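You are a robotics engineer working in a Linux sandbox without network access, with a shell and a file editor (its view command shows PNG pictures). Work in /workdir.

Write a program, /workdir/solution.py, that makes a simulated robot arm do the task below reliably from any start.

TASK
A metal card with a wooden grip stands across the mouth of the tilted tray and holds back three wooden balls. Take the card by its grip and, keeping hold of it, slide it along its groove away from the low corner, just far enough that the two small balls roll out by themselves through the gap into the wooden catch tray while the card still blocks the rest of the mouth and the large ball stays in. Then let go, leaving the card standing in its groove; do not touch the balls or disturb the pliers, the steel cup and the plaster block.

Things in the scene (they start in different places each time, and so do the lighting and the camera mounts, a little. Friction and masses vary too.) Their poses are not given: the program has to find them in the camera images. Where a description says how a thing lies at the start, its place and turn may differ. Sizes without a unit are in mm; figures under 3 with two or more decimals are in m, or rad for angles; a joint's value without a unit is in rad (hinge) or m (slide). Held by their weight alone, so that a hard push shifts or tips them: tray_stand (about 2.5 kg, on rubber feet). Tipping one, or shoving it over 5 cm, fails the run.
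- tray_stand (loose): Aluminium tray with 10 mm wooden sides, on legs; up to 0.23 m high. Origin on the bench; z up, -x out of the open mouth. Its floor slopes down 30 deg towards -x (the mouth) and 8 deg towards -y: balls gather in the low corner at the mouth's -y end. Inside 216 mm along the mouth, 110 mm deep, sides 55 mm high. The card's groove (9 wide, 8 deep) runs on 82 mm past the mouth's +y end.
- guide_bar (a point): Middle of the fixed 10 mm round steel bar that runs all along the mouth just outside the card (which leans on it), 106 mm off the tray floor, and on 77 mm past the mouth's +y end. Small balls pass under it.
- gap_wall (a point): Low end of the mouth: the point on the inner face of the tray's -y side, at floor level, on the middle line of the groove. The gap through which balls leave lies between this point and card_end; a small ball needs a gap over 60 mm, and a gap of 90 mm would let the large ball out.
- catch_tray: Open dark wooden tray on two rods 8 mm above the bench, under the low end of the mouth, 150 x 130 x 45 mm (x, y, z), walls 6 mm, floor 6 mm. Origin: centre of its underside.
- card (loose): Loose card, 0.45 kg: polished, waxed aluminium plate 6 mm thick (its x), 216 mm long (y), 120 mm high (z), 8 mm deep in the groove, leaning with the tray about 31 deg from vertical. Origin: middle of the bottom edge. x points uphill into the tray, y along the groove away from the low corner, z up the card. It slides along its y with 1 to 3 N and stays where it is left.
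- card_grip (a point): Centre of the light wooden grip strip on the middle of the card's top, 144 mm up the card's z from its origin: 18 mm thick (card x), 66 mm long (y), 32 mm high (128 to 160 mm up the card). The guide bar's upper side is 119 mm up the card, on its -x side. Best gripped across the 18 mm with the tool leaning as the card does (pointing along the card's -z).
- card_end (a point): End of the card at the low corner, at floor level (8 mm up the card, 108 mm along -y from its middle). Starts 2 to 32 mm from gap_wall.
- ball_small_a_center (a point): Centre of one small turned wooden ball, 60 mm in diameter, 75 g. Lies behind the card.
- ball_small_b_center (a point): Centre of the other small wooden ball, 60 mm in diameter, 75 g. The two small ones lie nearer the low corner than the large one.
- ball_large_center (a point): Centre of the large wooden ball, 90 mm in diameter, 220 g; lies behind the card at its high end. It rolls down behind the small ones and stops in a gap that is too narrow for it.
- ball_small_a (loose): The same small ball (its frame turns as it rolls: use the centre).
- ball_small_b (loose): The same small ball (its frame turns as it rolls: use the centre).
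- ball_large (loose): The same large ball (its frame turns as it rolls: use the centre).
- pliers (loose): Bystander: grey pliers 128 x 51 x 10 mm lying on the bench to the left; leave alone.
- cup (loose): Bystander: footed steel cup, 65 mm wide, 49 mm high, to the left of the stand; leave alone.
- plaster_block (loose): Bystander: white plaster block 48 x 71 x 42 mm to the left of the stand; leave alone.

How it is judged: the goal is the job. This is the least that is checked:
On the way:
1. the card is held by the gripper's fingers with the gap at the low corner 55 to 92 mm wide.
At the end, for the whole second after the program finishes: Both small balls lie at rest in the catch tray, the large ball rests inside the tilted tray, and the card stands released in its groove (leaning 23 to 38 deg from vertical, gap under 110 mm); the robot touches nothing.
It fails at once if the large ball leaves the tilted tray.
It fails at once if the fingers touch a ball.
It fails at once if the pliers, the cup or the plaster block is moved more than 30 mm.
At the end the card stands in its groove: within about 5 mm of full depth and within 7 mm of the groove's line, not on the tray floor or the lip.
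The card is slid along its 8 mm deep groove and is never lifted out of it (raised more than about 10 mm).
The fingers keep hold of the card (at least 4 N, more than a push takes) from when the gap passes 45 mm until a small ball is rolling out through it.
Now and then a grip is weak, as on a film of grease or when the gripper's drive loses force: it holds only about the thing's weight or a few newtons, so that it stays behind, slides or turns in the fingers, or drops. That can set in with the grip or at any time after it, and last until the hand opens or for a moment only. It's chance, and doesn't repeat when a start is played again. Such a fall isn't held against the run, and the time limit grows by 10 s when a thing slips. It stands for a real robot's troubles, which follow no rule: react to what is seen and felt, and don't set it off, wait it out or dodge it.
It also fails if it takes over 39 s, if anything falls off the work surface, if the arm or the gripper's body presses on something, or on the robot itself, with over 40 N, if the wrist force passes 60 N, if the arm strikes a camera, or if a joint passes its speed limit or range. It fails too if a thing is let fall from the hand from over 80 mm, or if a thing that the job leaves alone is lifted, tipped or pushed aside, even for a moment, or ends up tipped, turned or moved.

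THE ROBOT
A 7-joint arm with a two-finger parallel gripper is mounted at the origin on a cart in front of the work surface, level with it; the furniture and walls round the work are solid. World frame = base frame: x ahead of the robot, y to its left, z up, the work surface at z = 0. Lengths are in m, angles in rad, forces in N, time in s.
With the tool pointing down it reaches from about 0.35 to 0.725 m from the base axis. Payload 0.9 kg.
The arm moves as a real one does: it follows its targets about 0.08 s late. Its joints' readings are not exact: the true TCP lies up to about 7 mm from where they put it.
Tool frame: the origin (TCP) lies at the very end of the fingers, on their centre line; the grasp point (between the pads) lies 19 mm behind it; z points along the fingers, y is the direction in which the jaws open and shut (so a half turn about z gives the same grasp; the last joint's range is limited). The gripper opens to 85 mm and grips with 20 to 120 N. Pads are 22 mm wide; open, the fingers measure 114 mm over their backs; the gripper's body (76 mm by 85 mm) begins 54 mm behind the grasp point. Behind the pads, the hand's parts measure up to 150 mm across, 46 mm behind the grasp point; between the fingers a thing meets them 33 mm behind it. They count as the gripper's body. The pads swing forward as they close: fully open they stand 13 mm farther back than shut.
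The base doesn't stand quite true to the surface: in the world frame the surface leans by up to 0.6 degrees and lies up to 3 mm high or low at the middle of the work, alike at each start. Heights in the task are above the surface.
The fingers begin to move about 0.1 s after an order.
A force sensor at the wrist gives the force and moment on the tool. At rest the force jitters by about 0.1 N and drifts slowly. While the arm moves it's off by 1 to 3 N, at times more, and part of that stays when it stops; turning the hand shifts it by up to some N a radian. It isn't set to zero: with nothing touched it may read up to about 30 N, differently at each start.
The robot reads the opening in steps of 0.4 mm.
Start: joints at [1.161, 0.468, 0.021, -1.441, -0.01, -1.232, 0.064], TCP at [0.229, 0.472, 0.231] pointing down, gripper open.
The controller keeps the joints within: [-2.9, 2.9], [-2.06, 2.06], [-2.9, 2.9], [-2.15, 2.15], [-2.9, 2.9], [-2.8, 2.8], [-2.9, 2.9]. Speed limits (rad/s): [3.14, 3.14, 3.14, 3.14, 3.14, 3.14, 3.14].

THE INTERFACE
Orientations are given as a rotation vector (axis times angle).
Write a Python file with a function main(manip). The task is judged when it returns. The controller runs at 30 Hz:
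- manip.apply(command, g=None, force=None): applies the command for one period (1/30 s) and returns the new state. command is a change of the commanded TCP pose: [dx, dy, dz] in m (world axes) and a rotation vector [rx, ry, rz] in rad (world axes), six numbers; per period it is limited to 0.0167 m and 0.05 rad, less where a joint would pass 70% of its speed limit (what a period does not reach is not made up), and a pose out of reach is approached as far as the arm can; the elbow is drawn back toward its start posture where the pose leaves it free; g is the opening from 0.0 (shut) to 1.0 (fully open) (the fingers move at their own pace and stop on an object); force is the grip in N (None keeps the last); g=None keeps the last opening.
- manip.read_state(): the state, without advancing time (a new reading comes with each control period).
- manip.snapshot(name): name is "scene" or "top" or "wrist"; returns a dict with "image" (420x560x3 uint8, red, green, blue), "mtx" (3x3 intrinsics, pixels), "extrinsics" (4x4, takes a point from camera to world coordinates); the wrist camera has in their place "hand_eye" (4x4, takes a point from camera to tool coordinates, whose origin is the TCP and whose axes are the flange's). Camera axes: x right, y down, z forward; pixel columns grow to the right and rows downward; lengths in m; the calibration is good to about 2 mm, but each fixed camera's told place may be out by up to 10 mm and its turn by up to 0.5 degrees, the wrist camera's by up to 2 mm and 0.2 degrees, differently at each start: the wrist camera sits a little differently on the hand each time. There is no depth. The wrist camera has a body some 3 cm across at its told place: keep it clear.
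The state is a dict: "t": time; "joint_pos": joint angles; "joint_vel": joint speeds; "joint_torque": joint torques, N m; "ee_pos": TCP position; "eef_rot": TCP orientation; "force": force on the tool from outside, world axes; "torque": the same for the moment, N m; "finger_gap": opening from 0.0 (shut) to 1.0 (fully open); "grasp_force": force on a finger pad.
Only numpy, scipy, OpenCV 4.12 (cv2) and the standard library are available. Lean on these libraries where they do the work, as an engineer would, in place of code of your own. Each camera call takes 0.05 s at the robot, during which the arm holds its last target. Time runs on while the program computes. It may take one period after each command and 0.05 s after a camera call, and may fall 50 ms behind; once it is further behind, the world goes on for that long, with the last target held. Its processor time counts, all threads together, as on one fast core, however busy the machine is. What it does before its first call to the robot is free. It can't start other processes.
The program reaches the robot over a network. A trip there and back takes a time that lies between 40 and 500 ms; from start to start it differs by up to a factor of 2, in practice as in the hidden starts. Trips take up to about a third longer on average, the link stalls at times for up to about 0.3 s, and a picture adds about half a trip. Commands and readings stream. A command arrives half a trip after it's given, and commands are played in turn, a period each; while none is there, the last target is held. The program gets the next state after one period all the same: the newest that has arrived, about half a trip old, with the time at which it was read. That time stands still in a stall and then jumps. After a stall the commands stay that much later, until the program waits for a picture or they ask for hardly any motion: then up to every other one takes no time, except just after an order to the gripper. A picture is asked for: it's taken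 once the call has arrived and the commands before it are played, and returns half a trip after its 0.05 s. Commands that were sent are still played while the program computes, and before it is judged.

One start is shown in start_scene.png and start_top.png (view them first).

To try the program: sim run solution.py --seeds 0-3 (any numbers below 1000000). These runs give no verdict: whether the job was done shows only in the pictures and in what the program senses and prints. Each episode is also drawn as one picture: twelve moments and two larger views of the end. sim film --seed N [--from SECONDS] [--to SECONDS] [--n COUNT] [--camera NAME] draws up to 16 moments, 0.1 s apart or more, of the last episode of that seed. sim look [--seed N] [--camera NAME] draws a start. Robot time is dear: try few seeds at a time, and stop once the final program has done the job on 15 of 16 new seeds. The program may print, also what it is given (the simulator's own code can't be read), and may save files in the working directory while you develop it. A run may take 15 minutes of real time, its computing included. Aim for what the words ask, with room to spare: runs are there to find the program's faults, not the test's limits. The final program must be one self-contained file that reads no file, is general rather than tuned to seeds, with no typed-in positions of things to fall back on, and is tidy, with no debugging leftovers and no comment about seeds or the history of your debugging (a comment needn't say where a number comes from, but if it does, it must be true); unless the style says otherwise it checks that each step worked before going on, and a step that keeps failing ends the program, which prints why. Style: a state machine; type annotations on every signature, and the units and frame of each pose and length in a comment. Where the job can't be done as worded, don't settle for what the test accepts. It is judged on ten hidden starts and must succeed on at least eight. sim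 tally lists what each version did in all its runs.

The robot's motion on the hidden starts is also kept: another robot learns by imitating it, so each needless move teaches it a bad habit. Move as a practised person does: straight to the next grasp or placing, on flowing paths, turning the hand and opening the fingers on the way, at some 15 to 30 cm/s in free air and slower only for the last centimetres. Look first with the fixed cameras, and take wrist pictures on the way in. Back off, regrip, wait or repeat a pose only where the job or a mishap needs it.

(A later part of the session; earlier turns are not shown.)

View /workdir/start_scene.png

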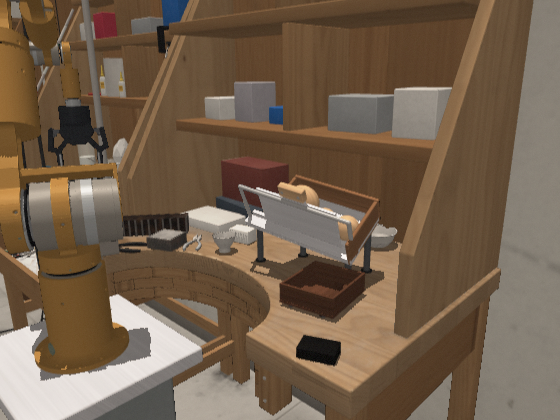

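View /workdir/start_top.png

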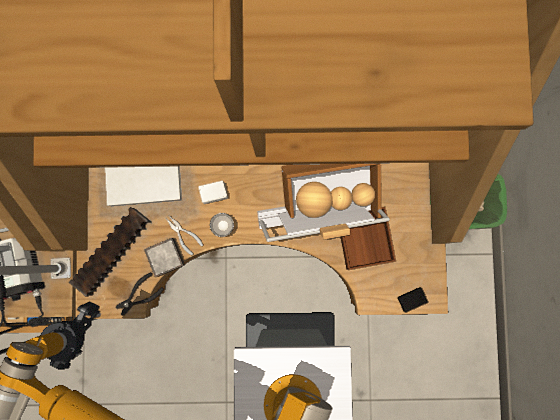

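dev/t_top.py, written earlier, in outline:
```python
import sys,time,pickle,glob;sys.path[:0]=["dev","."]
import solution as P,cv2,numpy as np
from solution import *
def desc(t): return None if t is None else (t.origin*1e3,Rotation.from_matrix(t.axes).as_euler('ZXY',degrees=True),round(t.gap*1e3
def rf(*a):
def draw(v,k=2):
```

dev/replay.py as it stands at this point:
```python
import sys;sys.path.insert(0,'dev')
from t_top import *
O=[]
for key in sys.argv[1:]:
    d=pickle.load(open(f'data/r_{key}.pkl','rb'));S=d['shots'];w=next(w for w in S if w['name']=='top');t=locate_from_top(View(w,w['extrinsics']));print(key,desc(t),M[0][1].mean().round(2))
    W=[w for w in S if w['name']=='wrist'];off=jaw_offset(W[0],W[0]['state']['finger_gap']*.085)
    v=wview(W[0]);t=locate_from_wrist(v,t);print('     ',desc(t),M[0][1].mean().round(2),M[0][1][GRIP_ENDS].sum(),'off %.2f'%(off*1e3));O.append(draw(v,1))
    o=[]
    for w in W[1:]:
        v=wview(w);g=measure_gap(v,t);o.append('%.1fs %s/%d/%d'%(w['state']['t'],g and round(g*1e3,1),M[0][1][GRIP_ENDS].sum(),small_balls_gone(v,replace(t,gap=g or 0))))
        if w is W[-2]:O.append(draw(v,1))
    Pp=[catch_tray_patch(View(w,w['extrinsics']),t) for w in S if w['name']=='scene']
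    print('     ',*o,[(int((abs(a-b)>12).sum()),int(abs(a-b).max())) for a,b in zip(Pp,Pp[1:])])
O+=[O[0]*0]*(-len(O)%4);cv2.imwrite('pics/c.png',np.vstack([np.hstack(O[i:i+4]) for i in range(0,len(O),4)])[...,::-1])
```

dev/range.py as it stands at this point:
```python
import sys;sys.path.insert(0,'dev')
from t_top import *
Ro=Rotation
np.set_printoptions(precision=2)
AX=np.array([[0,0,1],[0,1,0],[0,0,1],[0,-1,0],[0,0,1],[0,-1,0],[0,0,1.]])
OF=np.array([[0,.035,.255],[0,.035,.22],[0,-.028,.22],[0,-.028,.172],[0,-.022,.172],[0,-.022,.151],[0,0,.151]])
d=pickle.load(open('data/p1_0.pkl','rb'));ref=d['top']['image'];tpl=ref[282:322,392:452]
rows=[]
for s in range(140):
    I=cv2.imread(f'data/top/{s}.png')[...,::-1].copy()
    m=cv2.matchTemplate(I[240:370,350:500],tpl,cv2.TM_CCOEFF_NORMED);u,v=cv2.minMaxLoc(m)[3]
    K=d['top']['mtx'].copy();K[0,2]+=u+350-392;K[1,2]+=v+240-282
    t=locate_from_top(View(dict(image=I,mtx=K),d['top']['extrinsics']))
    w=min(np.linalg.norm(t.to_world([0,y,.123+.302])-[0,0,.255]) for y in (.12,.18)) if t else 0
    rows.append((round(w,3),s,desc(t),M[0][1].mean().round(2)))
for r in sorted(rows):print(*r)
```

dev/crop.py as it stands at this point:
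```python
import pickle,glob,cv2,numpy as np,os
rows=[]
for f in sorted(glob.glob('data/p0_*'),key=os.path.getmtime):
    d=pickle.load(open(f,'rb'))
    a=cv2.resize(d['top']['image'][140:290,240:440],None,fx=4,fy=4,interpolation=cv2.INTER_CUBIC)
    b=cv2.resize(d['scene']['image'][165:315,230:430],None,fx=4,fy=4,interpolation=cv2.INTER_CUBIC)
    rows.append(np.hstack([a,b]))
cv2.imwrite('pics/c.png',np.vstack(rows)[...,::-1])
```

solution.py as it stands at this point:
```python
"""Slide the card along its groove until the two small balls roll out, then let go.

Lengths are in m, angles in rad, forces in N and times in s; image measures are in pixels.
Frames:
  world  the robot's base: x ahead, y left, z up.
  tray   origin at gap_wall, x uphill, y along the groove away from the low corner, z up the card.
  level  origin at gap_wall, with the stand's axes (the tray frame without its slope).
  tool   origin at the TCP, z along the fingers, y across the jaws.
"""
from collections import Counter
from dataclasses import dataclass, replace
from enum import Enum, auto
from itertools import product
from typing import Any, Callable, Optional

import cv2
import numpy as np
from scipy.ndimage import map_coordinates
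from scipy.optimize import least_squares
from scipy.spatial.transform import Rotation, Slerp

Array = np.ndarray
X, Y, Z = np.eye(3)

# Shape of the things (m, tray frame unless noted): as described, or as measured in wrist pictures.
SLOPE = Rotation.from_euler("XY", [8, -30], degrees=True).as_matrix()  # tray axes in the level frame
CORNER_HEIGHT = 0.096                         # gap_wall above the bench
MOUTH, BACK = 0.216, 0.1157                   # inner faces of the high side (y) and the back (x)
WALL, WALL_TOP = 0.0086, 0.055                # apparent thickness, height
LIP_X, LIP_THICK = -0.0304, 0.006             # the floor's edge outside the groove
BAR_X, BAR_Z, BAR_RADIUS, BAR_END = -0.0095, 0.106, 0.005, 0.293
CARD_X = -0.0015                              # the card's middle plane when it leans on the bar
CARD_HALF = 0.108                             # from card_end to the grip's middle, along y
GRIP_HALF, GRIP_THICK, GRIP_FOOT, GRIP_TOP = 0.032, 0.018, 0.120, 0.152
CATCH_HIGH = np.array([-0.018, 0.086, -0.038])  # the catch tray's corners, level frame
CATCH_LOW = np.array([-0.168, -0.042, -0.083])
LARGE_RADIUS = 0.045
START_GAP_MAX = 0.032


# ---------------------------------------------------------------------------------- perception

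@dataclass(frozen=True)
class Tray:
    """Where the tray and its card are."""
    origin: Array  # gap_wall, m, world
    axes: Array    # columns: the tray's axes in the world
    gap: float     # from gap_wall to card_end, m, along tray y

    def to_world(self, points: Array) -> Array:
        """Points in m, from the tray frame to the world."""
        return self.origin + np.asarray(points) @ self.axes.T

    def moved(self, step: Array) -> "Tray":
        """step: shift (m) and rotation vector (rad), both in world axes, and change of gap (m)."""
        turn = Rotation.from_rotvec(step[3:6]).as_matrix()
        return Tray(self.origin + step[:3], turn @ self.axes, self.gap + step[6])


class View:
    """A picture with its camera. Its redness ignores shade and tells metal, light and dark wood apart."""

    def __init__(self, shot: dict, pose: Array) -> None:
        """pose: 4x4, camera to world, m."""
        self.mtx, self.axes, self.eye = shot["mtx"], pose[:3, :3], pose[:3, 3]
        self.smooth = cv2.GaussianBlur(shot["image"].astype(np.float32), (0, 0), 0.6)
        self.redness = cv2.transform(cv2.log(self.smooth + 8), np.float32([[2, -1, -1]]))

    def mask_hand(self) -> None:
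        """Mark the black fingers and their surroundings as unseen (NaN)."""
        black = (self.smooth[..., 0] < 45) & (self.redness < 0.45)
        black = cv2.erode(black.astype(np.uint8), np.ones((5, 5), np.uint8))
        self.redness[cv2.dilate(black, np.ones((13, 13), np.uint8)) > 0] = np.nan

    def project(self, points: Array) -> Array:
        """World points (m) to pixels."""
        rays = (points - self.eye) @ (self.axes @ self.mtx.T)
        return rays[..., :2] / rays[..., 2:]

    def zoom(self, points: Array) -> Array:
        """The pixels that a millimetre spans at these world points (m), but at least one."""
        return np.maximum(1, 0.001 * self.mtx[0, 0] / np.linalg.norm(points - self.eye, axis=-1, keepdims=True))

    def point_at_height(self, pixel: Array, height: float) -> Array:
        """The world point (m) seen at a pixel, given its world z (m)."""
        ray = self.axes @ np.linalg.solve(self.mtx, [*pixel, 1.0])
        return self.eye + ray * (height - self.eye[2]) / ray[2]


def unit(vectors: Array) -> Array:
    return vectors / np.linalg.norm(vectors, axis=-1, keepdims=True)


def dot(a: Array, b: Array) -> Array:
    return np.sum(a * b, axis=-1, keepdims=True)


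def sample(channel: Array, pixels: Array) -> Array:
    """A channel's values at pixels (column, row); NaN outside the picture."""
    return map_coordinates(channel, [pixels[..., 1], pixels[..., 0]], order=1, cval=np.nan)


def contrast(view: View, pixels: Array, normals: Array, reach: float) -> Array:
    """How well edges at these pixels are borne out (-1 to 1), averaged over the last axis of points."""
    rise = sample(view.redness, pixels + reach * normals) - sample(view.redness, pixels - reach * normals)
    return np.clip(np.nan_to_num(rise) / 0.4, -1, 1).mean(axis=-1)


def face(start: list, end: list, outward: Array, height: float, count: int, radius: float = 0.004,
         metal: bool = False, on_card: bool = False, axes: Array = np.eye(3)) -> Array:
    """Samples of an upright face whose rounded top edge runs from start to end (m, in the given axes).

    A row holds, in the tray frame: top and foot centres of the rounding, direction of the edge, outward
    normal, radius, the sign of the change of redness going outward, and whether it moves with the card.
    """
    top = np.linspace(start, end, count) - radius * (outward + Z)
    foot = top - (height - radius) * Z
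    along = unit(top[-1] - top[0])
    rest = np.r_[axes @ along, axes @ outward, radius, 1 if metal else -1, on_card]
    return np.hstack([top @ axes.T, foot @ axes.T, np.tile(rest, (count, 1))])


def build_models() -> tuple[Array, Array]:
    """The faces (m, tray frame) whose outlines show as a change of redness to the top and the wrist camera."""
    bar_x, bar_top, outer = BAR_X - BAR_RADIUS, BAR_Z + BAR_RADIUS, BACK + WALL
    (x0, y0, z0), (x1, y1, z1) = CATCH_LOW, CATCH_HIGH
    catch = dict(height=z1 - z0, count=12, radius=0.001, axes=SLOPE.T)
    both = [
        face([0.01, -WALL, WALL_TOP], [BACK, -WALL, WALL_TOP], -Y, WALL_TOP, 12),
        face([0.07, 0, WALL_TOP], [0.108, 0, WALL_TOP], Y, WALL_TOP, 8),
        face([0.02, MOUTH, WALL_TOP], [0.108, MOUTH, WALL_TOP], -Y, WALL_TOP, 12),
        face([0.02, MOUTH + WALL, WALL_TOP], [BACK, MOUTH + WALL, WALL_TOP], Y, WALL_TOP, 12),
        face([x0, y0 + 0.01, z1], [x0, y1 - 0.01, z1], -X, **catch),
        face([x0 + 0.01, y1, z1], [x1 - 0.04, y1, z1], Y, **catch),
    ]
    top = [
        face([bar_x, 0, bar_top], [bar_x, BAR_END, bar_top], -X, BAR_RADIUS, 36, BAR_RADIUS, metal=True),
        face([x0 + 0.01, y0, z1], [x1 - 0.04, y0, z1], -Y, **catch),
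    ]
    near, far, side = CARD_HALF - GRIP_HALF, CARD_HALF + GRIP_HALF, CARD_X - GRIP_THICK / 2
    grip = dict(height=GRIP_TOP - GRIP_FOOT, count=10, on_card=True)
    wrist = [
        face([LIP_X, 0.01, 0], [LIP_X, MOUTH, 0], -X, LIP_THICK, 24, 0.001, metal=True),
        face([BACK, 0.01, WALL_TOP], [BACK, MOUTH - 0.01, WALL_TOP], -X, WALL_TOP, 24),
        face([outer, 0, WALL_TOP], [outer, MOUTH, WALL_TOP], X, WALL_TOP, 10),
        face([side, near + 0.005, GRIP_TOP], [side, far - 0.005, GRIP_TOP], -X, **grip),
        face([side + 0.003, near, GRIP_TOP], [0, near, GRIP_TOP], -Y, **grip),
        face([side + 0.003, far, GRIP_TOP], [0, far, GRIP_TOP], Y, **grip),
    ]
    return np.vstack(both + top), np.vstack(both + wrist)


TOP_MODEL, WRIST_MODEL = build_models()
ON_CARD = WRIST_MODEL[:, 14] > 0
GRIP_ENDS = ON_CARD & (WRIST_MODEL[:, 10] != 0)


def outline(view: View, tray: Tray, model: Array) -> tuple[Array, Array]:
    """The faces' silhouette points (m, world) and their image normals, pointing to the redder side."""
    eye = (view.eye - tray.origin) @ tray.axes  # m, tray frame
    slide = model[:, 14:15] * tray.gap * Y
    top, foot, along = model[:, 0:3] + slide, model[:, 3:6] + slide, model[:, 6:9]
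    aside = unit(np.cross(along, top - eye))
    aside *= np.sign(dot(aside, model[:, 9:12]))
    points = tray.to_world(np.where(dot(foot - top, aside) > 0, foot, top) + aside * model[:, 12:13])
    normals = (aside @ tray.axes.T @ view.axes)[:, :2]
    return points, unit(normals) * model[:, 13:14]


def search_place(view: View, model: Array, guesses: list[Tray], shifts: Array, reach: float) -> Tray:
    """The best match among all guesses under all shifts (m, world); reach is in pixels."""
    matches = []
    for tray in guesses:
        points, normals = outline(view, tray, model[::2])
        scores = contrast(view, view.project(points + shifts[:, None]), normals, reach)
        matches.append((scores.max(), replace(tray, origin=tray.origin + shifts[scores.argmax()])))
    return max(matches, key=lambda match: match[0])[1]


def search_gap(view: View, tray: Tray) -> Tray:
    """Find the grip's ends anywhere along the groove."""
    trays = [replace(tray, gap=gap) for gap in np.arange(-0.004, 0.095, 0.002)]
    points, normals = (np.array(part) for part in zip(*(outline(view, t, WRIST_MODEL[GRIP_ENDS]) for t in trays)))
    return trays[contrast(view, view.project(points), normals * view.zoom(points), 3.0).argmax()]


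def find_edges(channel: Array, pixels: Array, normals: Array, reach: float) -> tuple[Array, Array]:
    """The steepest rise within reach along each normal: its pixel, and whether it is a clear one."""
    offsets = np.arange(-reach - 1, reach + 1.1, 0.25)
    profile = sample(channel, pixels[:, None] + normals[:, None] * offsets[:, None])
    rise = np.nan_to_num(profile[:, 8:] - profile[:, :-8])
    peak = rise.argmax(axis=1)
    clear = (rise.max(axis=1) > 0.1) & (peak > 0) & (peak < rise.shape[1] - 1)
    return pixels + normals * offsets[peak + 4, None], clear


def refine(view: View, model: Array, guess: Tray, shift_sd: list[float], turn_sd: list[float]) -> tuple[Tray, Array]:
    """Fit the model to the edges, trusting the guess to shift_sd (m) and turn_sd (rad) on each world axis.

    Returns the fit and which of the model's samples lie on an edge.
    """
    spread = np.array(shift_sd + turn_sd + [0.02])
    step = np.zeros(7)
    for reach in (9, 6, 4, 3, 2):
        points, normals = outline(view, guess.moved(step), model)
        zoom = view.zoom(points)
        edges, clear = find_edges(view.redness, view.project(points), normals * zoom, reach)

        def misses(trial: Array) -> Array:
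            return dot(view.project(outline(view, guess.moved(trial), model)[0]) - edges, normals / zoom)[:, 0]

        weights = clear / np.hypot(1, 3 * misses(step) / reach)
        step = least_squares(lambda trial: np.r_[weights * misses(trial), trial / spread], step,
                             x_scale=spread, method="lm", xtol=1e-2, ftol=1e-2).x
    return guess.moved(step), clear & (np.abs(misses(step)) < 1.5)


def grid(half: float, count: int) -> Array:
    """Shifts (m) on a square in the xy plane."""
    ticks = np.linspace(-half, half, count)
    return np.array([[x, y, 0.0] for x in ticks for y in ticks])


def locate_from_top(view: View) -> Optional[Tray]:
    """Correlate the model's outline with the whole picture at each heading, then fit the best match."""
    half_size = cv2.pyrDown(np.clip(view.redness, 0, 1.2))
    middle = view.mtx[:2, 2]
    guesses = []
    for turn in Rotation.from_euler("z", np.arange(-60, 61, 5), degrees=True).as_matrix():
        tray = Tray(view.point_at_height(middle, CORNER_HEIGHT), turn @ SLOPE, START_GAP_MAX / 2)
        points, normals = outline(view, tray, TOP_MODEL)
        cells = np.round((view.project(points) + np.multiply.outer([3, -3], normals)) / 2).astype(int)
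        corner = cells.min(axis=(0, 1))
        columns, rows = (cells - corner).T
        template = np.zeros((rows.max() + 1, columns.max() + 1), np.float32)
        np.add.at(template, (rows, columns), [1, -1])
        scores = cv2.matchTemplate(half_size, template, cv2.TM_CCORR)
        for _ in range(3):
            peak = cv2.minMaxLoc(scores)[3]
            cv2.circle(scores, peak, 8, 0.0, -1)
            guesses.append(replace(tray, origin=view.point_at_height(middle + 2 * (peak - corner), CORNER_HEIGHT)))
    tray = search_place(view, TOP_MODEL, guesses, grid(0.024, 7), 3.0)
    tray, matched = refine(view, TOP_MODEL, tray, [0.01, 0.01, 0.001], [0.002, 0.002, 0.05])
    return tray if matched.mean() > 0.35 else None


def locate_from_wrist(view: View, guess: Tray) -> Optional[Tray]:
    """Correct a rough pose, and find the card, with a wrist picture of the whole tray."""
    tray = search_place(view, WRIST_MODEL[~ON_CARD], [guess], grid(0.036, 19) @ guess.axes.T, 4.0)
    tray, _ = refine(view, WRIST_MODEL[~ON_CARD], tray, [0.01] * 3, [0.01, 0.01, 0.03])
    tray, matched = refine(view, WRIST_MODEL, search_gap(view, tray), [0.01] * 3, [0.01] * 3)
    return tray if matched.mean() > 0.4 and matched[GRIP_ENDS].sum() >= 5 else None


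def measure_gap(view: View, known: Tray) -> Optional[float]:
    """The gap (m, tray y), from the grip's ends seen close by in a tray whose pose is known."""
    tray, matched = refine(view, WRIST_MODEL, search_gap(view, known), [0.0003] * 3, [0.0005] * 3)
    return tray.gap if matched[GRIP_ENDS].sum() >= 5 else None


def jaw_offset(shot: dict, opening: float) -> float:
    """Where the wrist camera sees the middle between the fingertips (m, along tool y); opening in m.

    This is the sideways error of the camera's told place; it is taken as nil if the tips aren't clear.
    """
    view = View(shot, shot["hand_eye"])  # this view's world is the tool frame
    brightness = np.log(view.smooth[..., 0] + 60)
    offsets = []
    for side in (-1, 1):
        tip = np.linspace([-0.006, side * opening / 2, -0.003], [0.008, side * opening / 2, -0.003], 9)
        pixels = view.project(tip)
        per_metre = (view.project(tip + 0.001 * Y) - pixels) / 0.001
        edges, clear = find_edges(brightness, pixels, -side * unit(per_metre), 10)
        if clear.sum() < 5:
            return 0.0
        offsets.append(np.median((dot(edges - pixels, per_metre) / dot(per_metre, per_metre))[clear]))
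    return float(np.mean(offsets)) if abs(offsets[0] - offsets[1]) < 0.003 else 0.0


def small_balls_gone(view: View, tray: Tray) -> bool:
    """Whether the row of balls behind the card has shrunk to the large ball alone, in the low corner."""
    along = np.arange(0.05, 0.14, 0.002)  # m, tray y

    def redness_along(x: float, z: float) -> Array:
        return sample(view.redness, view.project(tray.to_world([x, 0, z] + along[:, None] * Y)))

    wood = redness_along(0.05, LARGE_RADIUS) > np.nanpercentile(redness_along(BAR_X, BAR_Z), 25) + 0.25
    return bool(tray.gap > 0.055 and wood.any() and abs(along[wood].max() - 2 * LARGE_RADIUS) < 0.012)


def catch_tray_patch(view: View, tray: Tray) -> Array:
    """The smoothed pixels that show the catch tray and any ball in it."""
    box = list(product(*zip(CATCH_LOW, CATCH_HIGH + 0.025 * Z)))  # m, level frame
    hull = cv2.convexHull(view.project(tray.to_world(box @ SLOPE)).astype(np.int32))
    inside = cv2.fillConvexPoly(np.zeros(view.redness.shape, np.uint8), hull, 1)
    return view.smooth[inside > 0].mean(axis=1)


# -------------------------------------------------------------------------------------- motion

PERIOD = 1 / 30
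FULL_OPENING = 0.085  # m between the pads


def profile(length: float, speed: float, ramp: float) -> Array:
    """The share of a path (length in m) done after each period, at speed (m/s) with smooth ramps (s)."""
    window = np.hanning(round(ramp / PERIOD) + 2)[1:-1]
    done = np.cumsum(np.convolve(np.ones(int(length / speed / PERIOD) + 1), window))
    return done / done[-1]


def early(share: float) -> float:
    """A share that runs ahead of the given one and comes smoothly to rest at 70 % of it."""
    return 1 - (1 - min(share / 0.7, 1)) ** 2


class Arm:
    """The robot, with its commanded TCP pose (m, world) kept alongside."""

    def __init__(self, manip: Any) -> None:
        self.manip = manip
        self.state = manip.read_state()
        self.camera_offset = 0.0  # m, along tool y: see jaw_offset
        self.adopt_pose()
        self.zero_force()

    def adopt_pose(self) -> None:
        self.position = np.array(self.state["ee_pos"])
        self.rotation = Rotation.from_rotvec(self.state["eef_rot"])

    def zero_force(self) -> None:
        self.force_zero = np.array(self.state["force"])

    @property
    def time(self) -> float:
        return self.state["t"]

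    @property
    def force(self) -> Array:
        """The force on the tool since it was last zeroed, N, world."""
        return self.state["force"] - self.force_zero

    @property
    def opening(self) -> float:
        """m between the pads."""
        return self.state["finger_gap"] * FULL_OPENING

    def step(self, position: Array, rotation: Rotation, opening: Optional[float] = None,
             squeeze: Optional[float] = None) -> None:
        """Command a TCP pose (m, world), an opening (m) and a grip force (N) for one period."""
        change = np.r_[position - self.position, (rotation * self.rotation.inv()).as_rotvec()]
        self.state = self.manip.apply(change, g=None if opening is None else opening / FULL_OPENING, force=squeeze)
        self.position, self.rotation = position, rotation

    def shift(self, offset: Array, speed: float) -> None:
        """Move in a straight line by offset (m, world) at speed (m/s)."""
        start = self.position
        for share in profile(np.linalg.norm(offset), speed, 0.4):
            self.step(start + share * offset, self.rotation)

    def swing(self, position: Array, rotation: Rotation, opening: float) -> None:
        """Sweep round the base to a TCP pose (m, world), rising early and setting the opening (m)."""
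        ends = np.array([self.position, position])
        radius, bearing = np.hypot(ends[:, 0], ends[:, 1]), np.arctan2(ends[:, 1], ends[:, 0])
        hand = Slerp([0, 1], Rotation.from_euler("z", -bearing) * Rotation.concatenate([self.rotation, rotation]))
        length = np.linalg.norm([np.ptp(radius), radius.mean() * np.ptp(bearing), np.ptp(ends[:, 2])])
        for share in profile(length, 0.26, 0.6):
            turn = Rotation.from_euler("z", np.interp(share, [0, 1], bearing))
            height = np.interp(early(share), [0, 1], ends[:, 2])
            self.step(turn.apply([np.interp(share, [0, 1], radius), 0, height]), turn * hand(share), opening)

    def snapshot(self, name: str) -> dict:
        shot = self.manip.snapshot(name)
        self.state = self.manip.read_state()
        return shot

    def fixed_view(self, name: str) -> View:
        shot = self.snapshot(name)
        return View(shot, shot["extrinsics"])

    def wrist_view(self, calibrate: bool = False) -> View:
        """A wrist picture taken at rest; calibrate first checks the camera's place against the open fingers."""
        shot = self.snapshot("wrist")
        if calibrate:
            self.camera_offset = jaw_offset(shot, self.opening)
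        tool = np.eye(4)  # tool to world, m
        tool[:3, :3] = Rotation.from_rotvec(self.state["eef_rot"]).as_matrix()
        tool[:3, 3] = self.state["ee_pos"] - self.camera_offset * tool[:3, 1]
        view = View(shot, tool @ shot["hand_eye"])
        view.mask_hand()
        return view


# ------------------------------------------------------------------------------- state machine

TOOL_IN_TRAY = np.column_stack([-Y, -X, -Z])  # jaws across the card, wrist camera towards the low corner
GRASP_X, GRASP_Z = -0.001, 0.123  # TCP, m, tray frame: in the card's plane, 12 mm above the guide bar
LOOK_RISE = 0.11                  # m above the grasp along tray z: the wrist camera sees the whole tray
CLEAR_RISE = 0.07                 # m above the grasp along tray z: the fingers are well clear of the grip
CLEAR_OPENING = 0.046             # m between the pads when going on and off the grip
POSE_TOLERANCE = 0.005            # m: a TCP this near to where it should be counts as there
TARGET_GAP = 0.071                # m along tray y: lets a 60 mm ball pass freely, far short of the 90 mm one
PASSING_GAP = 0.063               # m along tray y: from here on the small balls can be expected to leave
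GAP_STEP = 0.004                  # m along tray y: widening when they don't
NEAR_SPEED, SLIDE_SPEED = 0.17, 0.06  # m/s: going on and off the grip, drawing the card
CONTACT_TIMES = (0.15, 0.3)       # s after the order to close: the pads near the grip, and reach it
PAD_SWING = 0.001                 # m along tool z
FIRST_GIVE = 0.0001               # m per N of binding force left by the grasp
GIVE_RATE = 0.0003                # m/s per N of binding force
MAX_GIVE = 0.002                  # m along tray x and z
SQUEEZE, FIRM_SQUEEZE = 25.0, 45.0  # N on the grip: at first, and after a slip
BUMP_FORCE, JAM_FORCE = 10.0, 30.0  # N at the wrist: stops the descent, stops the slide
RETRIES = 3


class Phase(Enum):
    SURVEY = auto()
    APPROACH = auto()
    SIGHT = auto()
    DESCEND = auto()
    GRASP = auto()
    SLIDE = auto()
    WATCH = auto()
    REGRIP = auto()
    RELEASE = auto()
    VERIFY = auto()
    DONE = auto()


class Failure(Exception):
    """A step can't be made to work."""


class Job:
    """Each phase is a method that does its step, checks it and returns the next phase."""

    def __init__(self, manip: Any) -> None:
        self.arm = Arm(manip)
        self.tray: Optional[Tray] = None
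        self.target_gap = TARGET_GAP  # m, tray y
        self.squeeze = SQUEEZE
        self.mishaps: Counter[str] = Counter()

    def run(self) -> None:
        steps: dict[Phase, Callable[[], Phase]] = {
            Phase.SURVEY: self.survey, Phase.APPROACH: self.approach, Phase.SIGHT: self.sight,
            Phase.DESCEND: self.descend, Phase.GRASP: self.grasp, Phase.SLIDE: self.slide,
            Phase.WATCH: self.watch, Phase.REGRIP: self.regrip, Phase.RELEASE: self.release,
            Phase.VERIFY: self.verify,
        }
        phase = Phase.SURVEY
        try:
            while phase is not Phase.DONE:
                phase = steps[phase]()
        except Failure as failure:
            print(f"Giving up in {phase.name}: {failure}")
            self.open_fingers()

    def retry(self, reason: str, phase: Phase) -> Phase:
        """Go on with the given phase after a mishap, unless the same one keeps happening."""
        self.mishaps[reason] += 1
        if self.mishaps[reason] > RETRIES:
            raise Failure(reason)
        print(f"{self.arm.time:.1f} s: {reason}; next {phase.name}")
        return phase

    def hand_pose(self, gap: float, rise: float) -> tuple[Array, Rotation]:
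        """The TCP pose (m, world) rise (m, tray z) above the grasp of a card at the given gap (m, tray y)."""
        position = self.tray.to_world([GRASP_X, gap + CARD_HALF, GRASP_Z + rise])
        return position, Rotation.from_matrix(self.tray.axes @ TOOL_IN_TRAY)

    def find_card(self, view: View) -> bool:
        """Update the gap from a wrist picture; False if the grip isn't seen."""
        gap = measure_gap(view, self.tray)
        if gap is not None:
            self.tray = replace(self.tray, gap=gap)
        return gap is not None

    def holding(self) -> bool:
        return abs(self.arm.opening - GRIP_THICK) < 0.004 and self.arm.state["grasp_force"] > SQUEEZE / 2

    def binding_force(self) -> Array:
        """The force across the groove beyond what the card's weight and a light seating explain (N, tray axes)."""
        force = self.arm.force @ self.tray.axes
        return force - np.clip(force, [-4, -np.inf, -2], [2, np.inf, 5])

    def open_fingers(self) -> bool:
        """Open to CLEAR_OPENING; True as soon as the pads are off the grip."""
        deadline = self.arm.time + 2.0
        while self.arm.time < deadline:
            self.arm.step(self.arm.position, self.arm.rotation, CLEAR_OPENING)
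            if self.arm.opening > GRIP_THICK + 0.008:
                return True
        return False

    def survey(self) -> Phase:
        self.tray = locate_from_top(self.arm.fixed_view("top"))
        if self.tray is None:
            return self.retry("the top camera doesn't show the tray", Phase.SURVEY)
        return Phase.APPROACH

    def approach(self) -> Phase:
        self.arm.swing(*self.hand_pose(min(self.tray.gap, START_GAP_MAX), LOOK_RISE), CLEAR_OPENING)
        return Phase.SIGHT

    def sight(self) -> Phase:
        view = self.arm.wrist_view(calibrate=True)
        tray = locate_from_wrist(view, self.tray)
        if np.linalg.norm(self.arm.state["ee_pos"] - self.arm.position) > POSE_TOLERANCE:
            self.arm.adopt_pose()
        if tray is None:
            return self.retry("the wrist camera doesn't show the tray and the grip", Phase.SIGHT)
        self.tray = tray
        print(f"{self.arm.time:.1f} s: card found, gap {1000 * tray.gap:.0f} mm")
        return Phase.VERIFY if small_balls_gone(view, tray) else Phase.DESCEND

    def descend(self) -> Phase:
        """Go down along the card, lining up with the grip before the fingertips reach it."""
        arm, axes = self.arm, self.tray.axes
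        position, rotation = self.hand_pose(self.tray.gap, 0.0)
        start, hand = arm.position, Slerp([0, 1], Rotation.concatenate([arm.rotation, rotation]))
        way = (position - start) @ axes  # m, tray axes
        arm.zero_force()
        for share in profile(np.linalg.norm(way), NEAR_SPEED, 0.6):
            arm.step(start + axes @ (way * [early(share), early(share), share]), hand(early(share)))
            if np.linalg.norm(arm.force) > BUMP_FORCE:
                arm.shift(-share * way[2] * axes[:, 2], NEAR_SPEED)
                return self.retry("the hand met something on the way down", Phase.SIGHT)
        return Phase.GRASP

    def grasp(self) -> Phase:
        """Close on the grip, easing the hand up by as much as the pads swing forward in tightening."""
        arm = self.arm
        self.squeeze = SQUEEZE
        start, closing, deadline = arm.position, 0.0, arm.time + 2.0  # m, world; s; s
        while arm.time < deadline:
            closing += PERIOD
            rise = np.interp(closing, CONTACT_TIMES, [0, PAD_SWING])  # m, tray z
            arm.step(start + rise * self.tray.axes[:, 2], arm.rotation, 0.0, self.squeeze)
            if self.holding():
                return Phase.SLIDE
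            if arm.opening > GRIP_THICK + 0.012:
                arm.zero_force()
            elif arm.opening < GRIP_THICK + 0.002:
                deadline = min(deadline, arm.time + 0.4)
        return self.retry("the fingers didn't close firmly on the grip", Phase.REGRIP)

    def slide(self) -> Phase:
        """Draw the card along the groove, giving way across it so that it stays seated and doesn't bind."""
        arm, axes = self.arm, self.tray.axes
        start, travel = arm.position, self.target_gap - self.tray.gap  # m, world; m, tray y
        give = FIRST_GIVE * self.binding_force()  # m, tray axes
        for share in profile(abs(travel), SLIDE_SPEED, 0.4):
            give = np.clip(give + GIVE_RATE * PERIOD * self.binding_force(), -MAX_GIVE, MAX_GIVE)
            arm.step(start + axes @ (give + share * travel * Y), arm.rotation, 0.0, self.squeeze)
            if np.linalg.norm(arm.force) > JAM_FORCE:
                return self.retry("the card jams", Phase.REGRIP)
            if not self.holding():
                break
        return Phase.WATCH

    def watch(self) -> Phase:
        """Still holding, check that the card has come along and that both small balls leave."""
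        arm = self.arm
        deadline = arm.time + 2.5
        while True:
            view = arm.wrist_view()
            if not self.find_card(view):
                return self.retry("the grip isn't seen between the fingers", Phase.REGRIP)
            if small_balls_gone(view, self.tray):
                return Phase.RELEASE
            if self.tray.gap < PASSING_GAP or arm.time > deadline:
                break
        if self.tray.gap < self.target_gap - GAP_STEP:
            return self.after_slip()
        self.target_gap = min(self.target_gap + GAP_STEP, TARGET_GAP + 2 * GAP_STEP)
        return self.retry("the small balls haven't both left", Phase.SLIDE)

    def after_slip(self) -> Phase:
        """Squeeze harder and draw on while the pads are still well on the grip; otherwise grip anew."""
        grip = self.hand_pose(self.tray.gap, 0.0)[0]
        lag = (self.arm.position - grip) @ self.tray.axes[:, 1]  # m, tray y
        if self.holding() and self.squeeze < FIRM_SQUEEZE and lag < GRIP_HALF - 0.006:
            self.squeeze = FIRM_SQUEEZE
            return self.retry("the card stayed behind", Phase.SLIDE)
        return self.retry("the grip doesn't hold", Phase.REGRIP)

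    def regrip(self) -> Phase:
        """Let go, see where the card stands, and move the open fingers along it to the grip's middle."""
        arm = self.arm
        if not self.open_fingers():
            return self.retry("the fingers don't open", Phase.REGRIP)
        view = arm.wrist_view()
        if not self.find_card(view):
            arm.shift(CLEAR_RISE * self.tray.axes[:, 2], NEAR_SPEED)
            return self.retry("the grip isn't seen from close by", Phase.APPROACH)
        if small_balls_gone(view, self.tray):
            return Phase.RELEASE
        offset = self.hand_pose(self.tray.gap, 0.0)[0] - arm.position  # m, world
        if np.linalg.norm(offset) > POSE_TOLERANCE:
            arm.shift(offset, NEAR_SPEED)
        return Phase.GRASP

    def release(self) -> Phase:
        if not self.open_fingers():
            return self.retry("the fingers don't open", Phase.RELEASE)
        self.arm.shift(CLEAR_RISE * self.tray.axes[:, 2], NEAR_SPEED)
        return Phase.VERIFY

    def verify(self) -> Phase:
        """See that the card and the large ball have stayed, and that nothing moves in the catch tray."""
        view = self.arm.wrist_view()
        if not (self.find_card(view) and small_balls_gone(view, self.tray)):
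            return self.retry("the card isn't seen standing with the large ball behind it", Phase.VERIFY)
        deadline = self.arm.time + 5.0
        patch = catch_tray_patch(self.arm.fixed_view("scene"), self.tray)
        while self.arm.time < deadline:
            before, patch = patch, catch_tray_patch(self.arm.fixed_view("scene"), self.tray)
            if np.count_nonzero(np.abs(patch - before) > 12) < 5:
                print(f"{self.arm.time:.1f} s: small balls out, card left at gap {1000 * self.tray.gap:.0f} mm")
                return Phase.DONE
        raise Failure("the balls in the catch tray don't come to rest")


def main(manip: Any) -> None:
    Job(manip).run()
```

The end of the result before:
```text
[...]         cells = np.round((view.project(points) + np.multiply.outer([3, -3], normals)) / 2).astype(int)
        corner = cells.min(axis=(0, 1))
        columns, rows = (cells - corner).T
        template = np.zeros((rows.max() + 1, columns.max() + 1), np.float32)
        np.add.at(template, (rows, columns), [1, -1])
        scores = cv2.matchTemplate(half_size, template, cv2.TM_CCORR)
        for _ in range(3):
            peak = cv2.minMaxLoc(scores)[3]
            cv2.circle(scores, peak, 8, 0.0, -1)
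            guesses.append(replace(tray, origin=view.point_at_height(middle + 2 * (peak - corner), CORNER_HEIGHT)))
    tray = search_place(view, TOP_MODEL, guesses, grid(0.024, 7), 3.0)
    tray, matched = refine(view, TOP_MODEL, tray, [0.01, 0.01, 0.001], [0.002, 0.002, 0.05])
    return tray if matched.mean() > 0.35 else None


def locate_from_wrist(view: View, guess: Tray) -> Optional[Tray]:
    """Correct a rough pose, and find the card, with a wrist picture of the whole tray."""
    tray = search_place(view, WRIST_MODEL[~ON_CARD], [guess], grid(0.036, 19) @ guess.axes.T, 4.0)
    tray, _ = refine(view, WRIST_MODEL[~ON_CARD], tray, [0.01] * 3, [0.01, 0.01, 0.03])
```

```bash
cd /workdir; python3 - <<'E'
import sys;sys.path.insert(0,'dev')
from t_top import *
d=pickle.load(open('data/r_93200.pkl','rb'));S=d['shots'];t=locate_from_top(View(S[0],S[0]['extrinsics']));t=locate_from_wrist(wview(S[1]),t)
v=wview(S[3])
for g in np.arange(.008,.036,.002):
    p,n=outline(v,replace(t,gap=g),WRIST_MODEL[GRIP_ENDS]);u=v.project(p);n=n*v.zoom(p);print(round(g*1e3),contrast(v,u[:10],n[:10],3).round(2),contrast(v,u[10:],n[10:],3).round(2))
M[0]=(replace(t,gap=.028),ON_CARD)
cv2.imwrite('pics/c.png',np.hstack([draw(v,3)[:1000,400:1000,::-1],cv2.resize(np.repeat(np.nan_to_num(np.clip(v.redness*150+20,0,255),nan=255).astype(np.uint8)[...,None],3,2),None,fx=3,fy=3)[:1000,400:1000]]))
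E
```

View /workdir/pics/c.png

```text
8 0.0 -0.0
10 -0.59 -0.0
12 0.08 -0.0
14 0.66 0.01
16 0.38 0.01
18 0.06 0.0
20 0.06 -0.0
22 0.04 -0.01
24 0.04 -0.08
26 0.38 -0.19
28 0.39 -0.15
30 0.36 0.1
32 0.02 0.61
34 0.01 0.48
```

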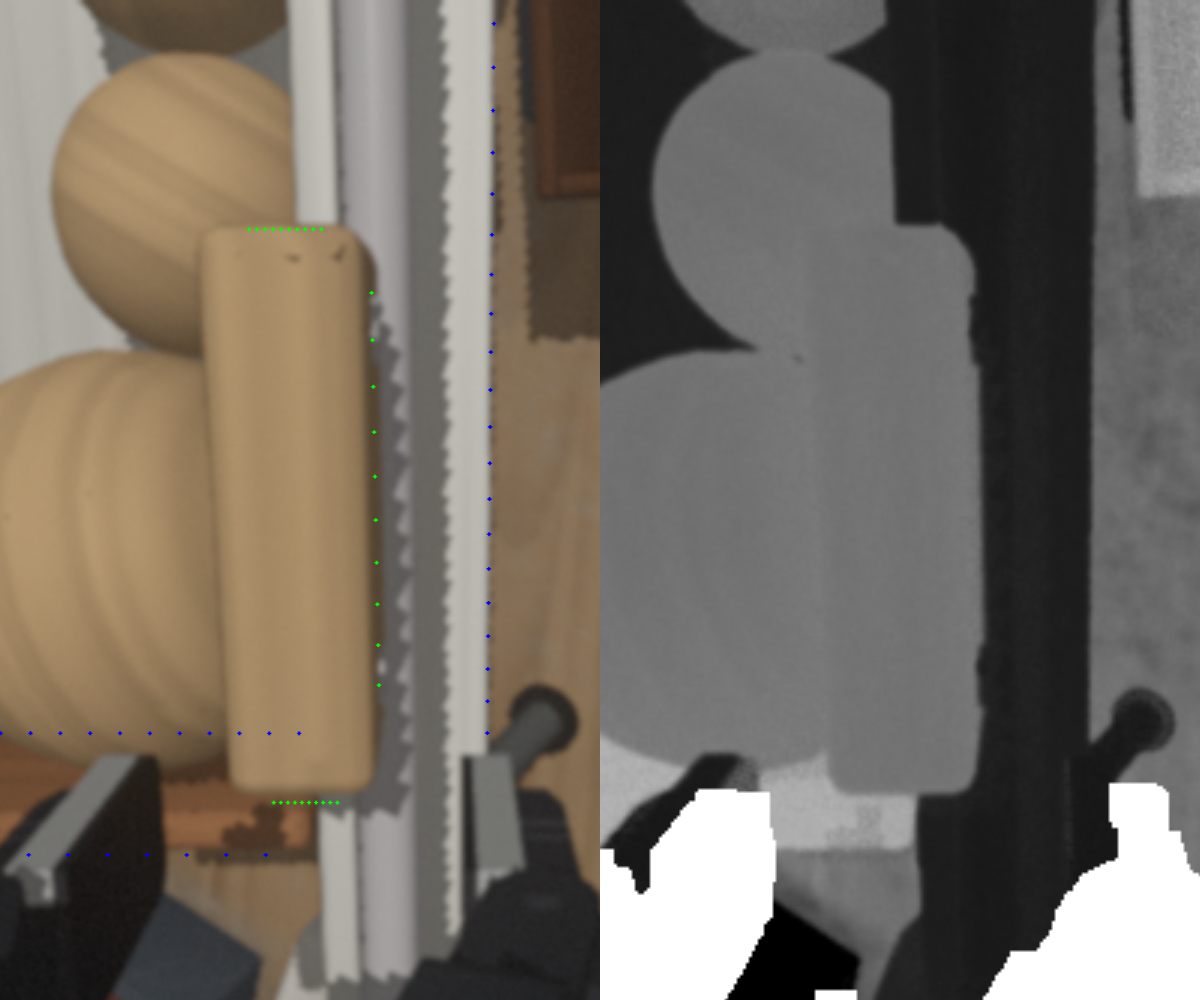

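```bash
cd /workdir; python3 - <<'E'
s=open('solution.py').read()
def R(a,b):
    global s
    assert a in s,a
    s=s.replace(a,b)
R('''        face([side + 0.003, near, GRIP_TOP], [0, near, GRIP_TOP], -Y, **grip),
        face([side + 0.003, far, GRIP_TOP], [0, far, GRIP_TOP], Y, **grip),''','''        # Of the grip's ends, only the part that is seen against the card and the bar, never against a ball.
        face([side + 0.002, near, GRIP_TOP], [side + 0.005, near, GRIP_TOP], -Y, **grip),
        face([side + 0.002, far, GRIP_TOP], [side + 0.005, far, GRIP_TOP], Y, **grip),''')
R("GRIP_ENDS = ON_CARD & (WRIST_MODEL[:, 10] != 0)","NEAR_END = ON_CARD & (WRIST_MODEL[:, 10] < 0)  # the grip's end that faces the wrist camera")
R("GRIP_ENDS].sum() >= 5","NEAR_END].sum() >= 6");R("GRIP_ENDS","NEAR_END")
R("Find the grip's ends anywhere","Find the grip's near end anywhere");R("from the grip's ends seen","from the grip seen")
R("    profile = sample(","    values = sample(");R("profile[:, 8:] - profile[:, :-8]","values[:, 8:] - values[:, :-8]")
R("def face(start: list, end: list,","def face(start: list[float], end: list[float],")
R("    near, far, side = CARD_HALF","    # The grip is placed as at a gap of nil.\n    near, far, side = CARD_HALF")
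R("def refine(view: View, model: Array, guess: Tray, shift_sd: list[float], turn_sd","def refine(view: View, model: Array, guess: Tray, shift_sd: list[float],\n           turn_sd")
R("    def redness_along(x: float, z: float) -> Array:\n","    def redness_along(x: float, z: float) -> Array:\n        \"\"\"x and z: m, tray frame.\"\"\"\n")
R("        start = self.position\n","        start = self.position  # m, world\n")
R("        ends = np.array([self.position, position])\n","        ends = np.array([self.position, position])  # m, world\n")
R("        position, rotation = self.hand_pose(self.tray.gap, 0.0)\n","        position, rotation = self.hand_pose(self.tray.gap, 0.0)  # m, world\n")
R("        grip = self.hand_pose(self.tray.gap, 0.0)[0]\n","        grip = self.hand_pose(self.tray.gap, 0.0)[0]  # m, world\n")
R("    def survey(self) -> Phase:\n","    def survey(self) -> Phase:\n        \"\"\"Find the stand roughly, from above.\"\"\"\n")
R("    def approach(self) -> Phase:\n","    def approach(self) -> Phase:\n        \"\"\"Bring the hand over the card, leaning as it does; the wrist picture then checks where it has got to.\"\"\"\n")
R("    def sight(self) -> Phase:\n","    def sight(self) -> Phase:\n        \"\"\"Measure the tray and the gap from the hand, which cancels most of the arm's own error.\"\"\"\n")
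R("    def release(self) -> Phase:\n","    def release(self) -> Phase:\n        \"\"\"Let go and draw the hand back along the card.\"\"\"\n")
open('solution.py','w').write(s)
E
sed -i 's/GRIP_ENDS/NEAR_END/g' dev/replay.py
python3 dev/replay.py 93200 11712 67431 02415 96776 46053 81553 26966 06615| sed 's/array//g;s/np.float64//g'
cat > dev/stress.py <<'E'
import sys,glob;sys.path.insert(0,'dev')
from t_top import *
rng=np.random.default_rng(0)
for f in sorted(glob.glob('data/r_*')):
    S=pickle.load(open(f,'rb'))['shots'];w=next(w for w in S if w['name']=='top');t0=locate_from_top(View(w,w['extrinsics']));W=[w for w in S if w['name']=='wrist']
    t=locate_from_wrist(wview(W[0]),t0);g0=measure_gap(wview(W[-2]),t);e=[];bad=0
    for i in range(25):
        gain=rng.uniform(.6,1.4)*rng.uniform(.9,1.1,3);al=lambda w:wview(dict(w,image=np.clip(w['image']*gain+rng.normal(0,2,(420,560,3)),0,255).astype(np.uint8)))
        q=locate_from_wrist(al(W[0]),replace(t0,origin=t.origin).moved(rng.uniform(-1,1,7)*[.022,.022,.007,.005,.005,.03,0]));v=al(W[-2]);g=q and measure_gap(v,q)
        if g is None or not small_balls_gone(v,replace(q,gap=g)):bad+=1;continue
        e.append(np.r_[(q.to_world([0,q.gap+.108,.123])-t.to_world([0,t.gap+.108,.123]))@t.axes,q.gap-t.gap,g-g0])
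    print(f,bad,np.abs(e).max(0)*1e3)
E
OMP_NUM_THREADS=1 python3 dev/stress.py; OMP_NUM_THREADS=1 python3 dev/range.py | awk '{print $NF,$2}' | sort -n | head -4
```

```text
93200 (([ 577.6, -219.1,   96.4]), ([ 11. ,   7.9, -29.9]), (16.0)) 0.67
      (([ 583.2, -203.6,   96.5]), ([ 11.6,   8.7, -30.6]), (18.7)) 0.81 10 off -0.86
      7.3s 28.0/10/0 7.7s 27.6/10/0 9.5s 27.9/10/0 12.5s 69.1/10/0 12.7s 69.1/10/0 12.8s 69.2/10/1 14.1s 68.2/10/1 [(0, 4)]
11712 (([ 530.9, -278. ,   96.1]), ([ -0.4,   8. , -30. ]), (16.0)) 0.89
      (([ 543.1, -273.1,   98. ]), ([ -0.1,   7.9, -30.6]), (6.9)) 0.85 10 off -1.67
      7.1s 17.1/10/0 7.8s 16.9/10/0 10.8s 70.2/10/0 10.9s 70.3/10/1 12.2s 70.2/10/1 [(1, 14)]
67431 (([557.8, -83.1,  96.3]), ([ -0.7,   8. , -30. ]), (16.0)) 0.75
      (([566.4, -68.8,  96.3]), ([  0.3,   8.5, -30.8]), (6.2)) 0.77 10 off -0.70
      6.7s 70.0/10/0 6.9s 69.9/10/1 8.3s 69.1/10/1 [(31, 33), (21, 35), (17, 24), (13, 21), (9, 21), (1, 15)]
02415 (([ 605.3, -220.4,   96.2]), ([ 17.6,   8. , -30. ]), (16.0)) 0.72
      (([ 620.5, -214.4,   98.2]), ([ 17.9,   7.9, -30.4]), (29.0)) 0.83 10 off -0.92
      7.2s 55.1/10/0 8.1s 71.7/10/0 8.3s 72.0/10/1 9.6s 72.2/10/1 [(0, 3)]
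96776 (([ 469.1, -217.1,   95.8]), ([ -6.6,   8. , -30. ]), (16.0)) 0.89
      (([ 468.5, -223. ,   96.9]), ([ -6.1,   8.2, -30.6]), (5.1)) 0.85 10 off -0.21
      7.2s 70.7/10/0 7.4s 70.8/10/0 7.5s 71.0/10/1 8.8s 70.8/10/1 [(0, 3)]
46053 (([ 493.5, -189.1,   96.2]), ([ -2.7,   8. , -30. ]), (16.0)) 0.8
      (([ 489.6, -178.5,   95.3]), ([ -2.6,   8. , -30.9]), (20.9)) 0.84 10 off -1.12
      6.6s 70.6/10/0 6.8s 71.0/10/1 8.1s 71.1/10/1 [(0, 5)]
81553 (([ 496.5, -239.7,   96.1]), ([  7.2,   8. , -30. ]), (16.0)) 0.74
      (([ 508.5, -239.3,   95.8]), ([  7.8,   8. , -30.3]), (2.5)) 0.85 10 off -0.48
      7.2s 70.0/10/0 7.4s 70.2/10/1 8.8s 70.1/10/1 [(0, 4)]
26966 (([ 553.3, -216.7,   95.9]), ([ 16.7,   8. , -30. ]), (16.0)) 0.84
      (([ 565.5, -224.4,   97.7]), ([ 17.3,   8.1, -30.5]), (14.0)) 0.85 10 off -1.71
      5.2s 13.2/10/0 7.6s 71.9/10/0 7.9s 72.1/10/1 8.2s 72.0/9/1 8.5s 72.1/10/1 10.4s 72.0/10/1 [(1158, 150), (1003, 102), (118, 45), (5, 16), (12, 30)]
06615 (([ 519.7, -183. ,   96.3]), ([ -9.1,   8. , -30. ]), (16.0)) 0.86
      (([ 516.1, -178.9,   95.5]), ([ -8.4,   8.3, -30.7]), (22.8)) 0.87 10 off 0.00
      5.0s 22.2/10/0 7.3s 71.9/10/0 7.7s 72.3/10/1 8.0s 72.5/10/1 8.4s 72.4/9/1 10.4s 71.0/10/1 [(1216, 147), (461, 95), (48, 32), (14, 21), (308, 100)]
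data/r_02415.pkl 0 [0.2 0.2 0.5 0.4 0.5]
data/r_06615.pkl 0 [0.1 0.2 0.3 0.3 0.5]
data/r_11712.pkl 0 [0.2 0.1 0.5 0.4 0.5]
data/r_26966.pkl 0 [0.1 0.1 0.6 0.6 0.5]
data/r_46053.pkl 0 [0.1 0.2 0.6 0.7 0.6]
data/r_67431.pkl 0 [0.1 0.2 0.5 0.4 0.3]
data/r_81553.pkl 0 [0.1 0.2 0.4 0.3 0.6]
data/r_93200.pkl 0 [0.2 0.2 0.6 0.6 0.5]
data/r_96776.pkl 0 [0.1 0.2 0.2 0.7 0.9]
0.41 71
0.65 134
0.66 72
0.66 82
```

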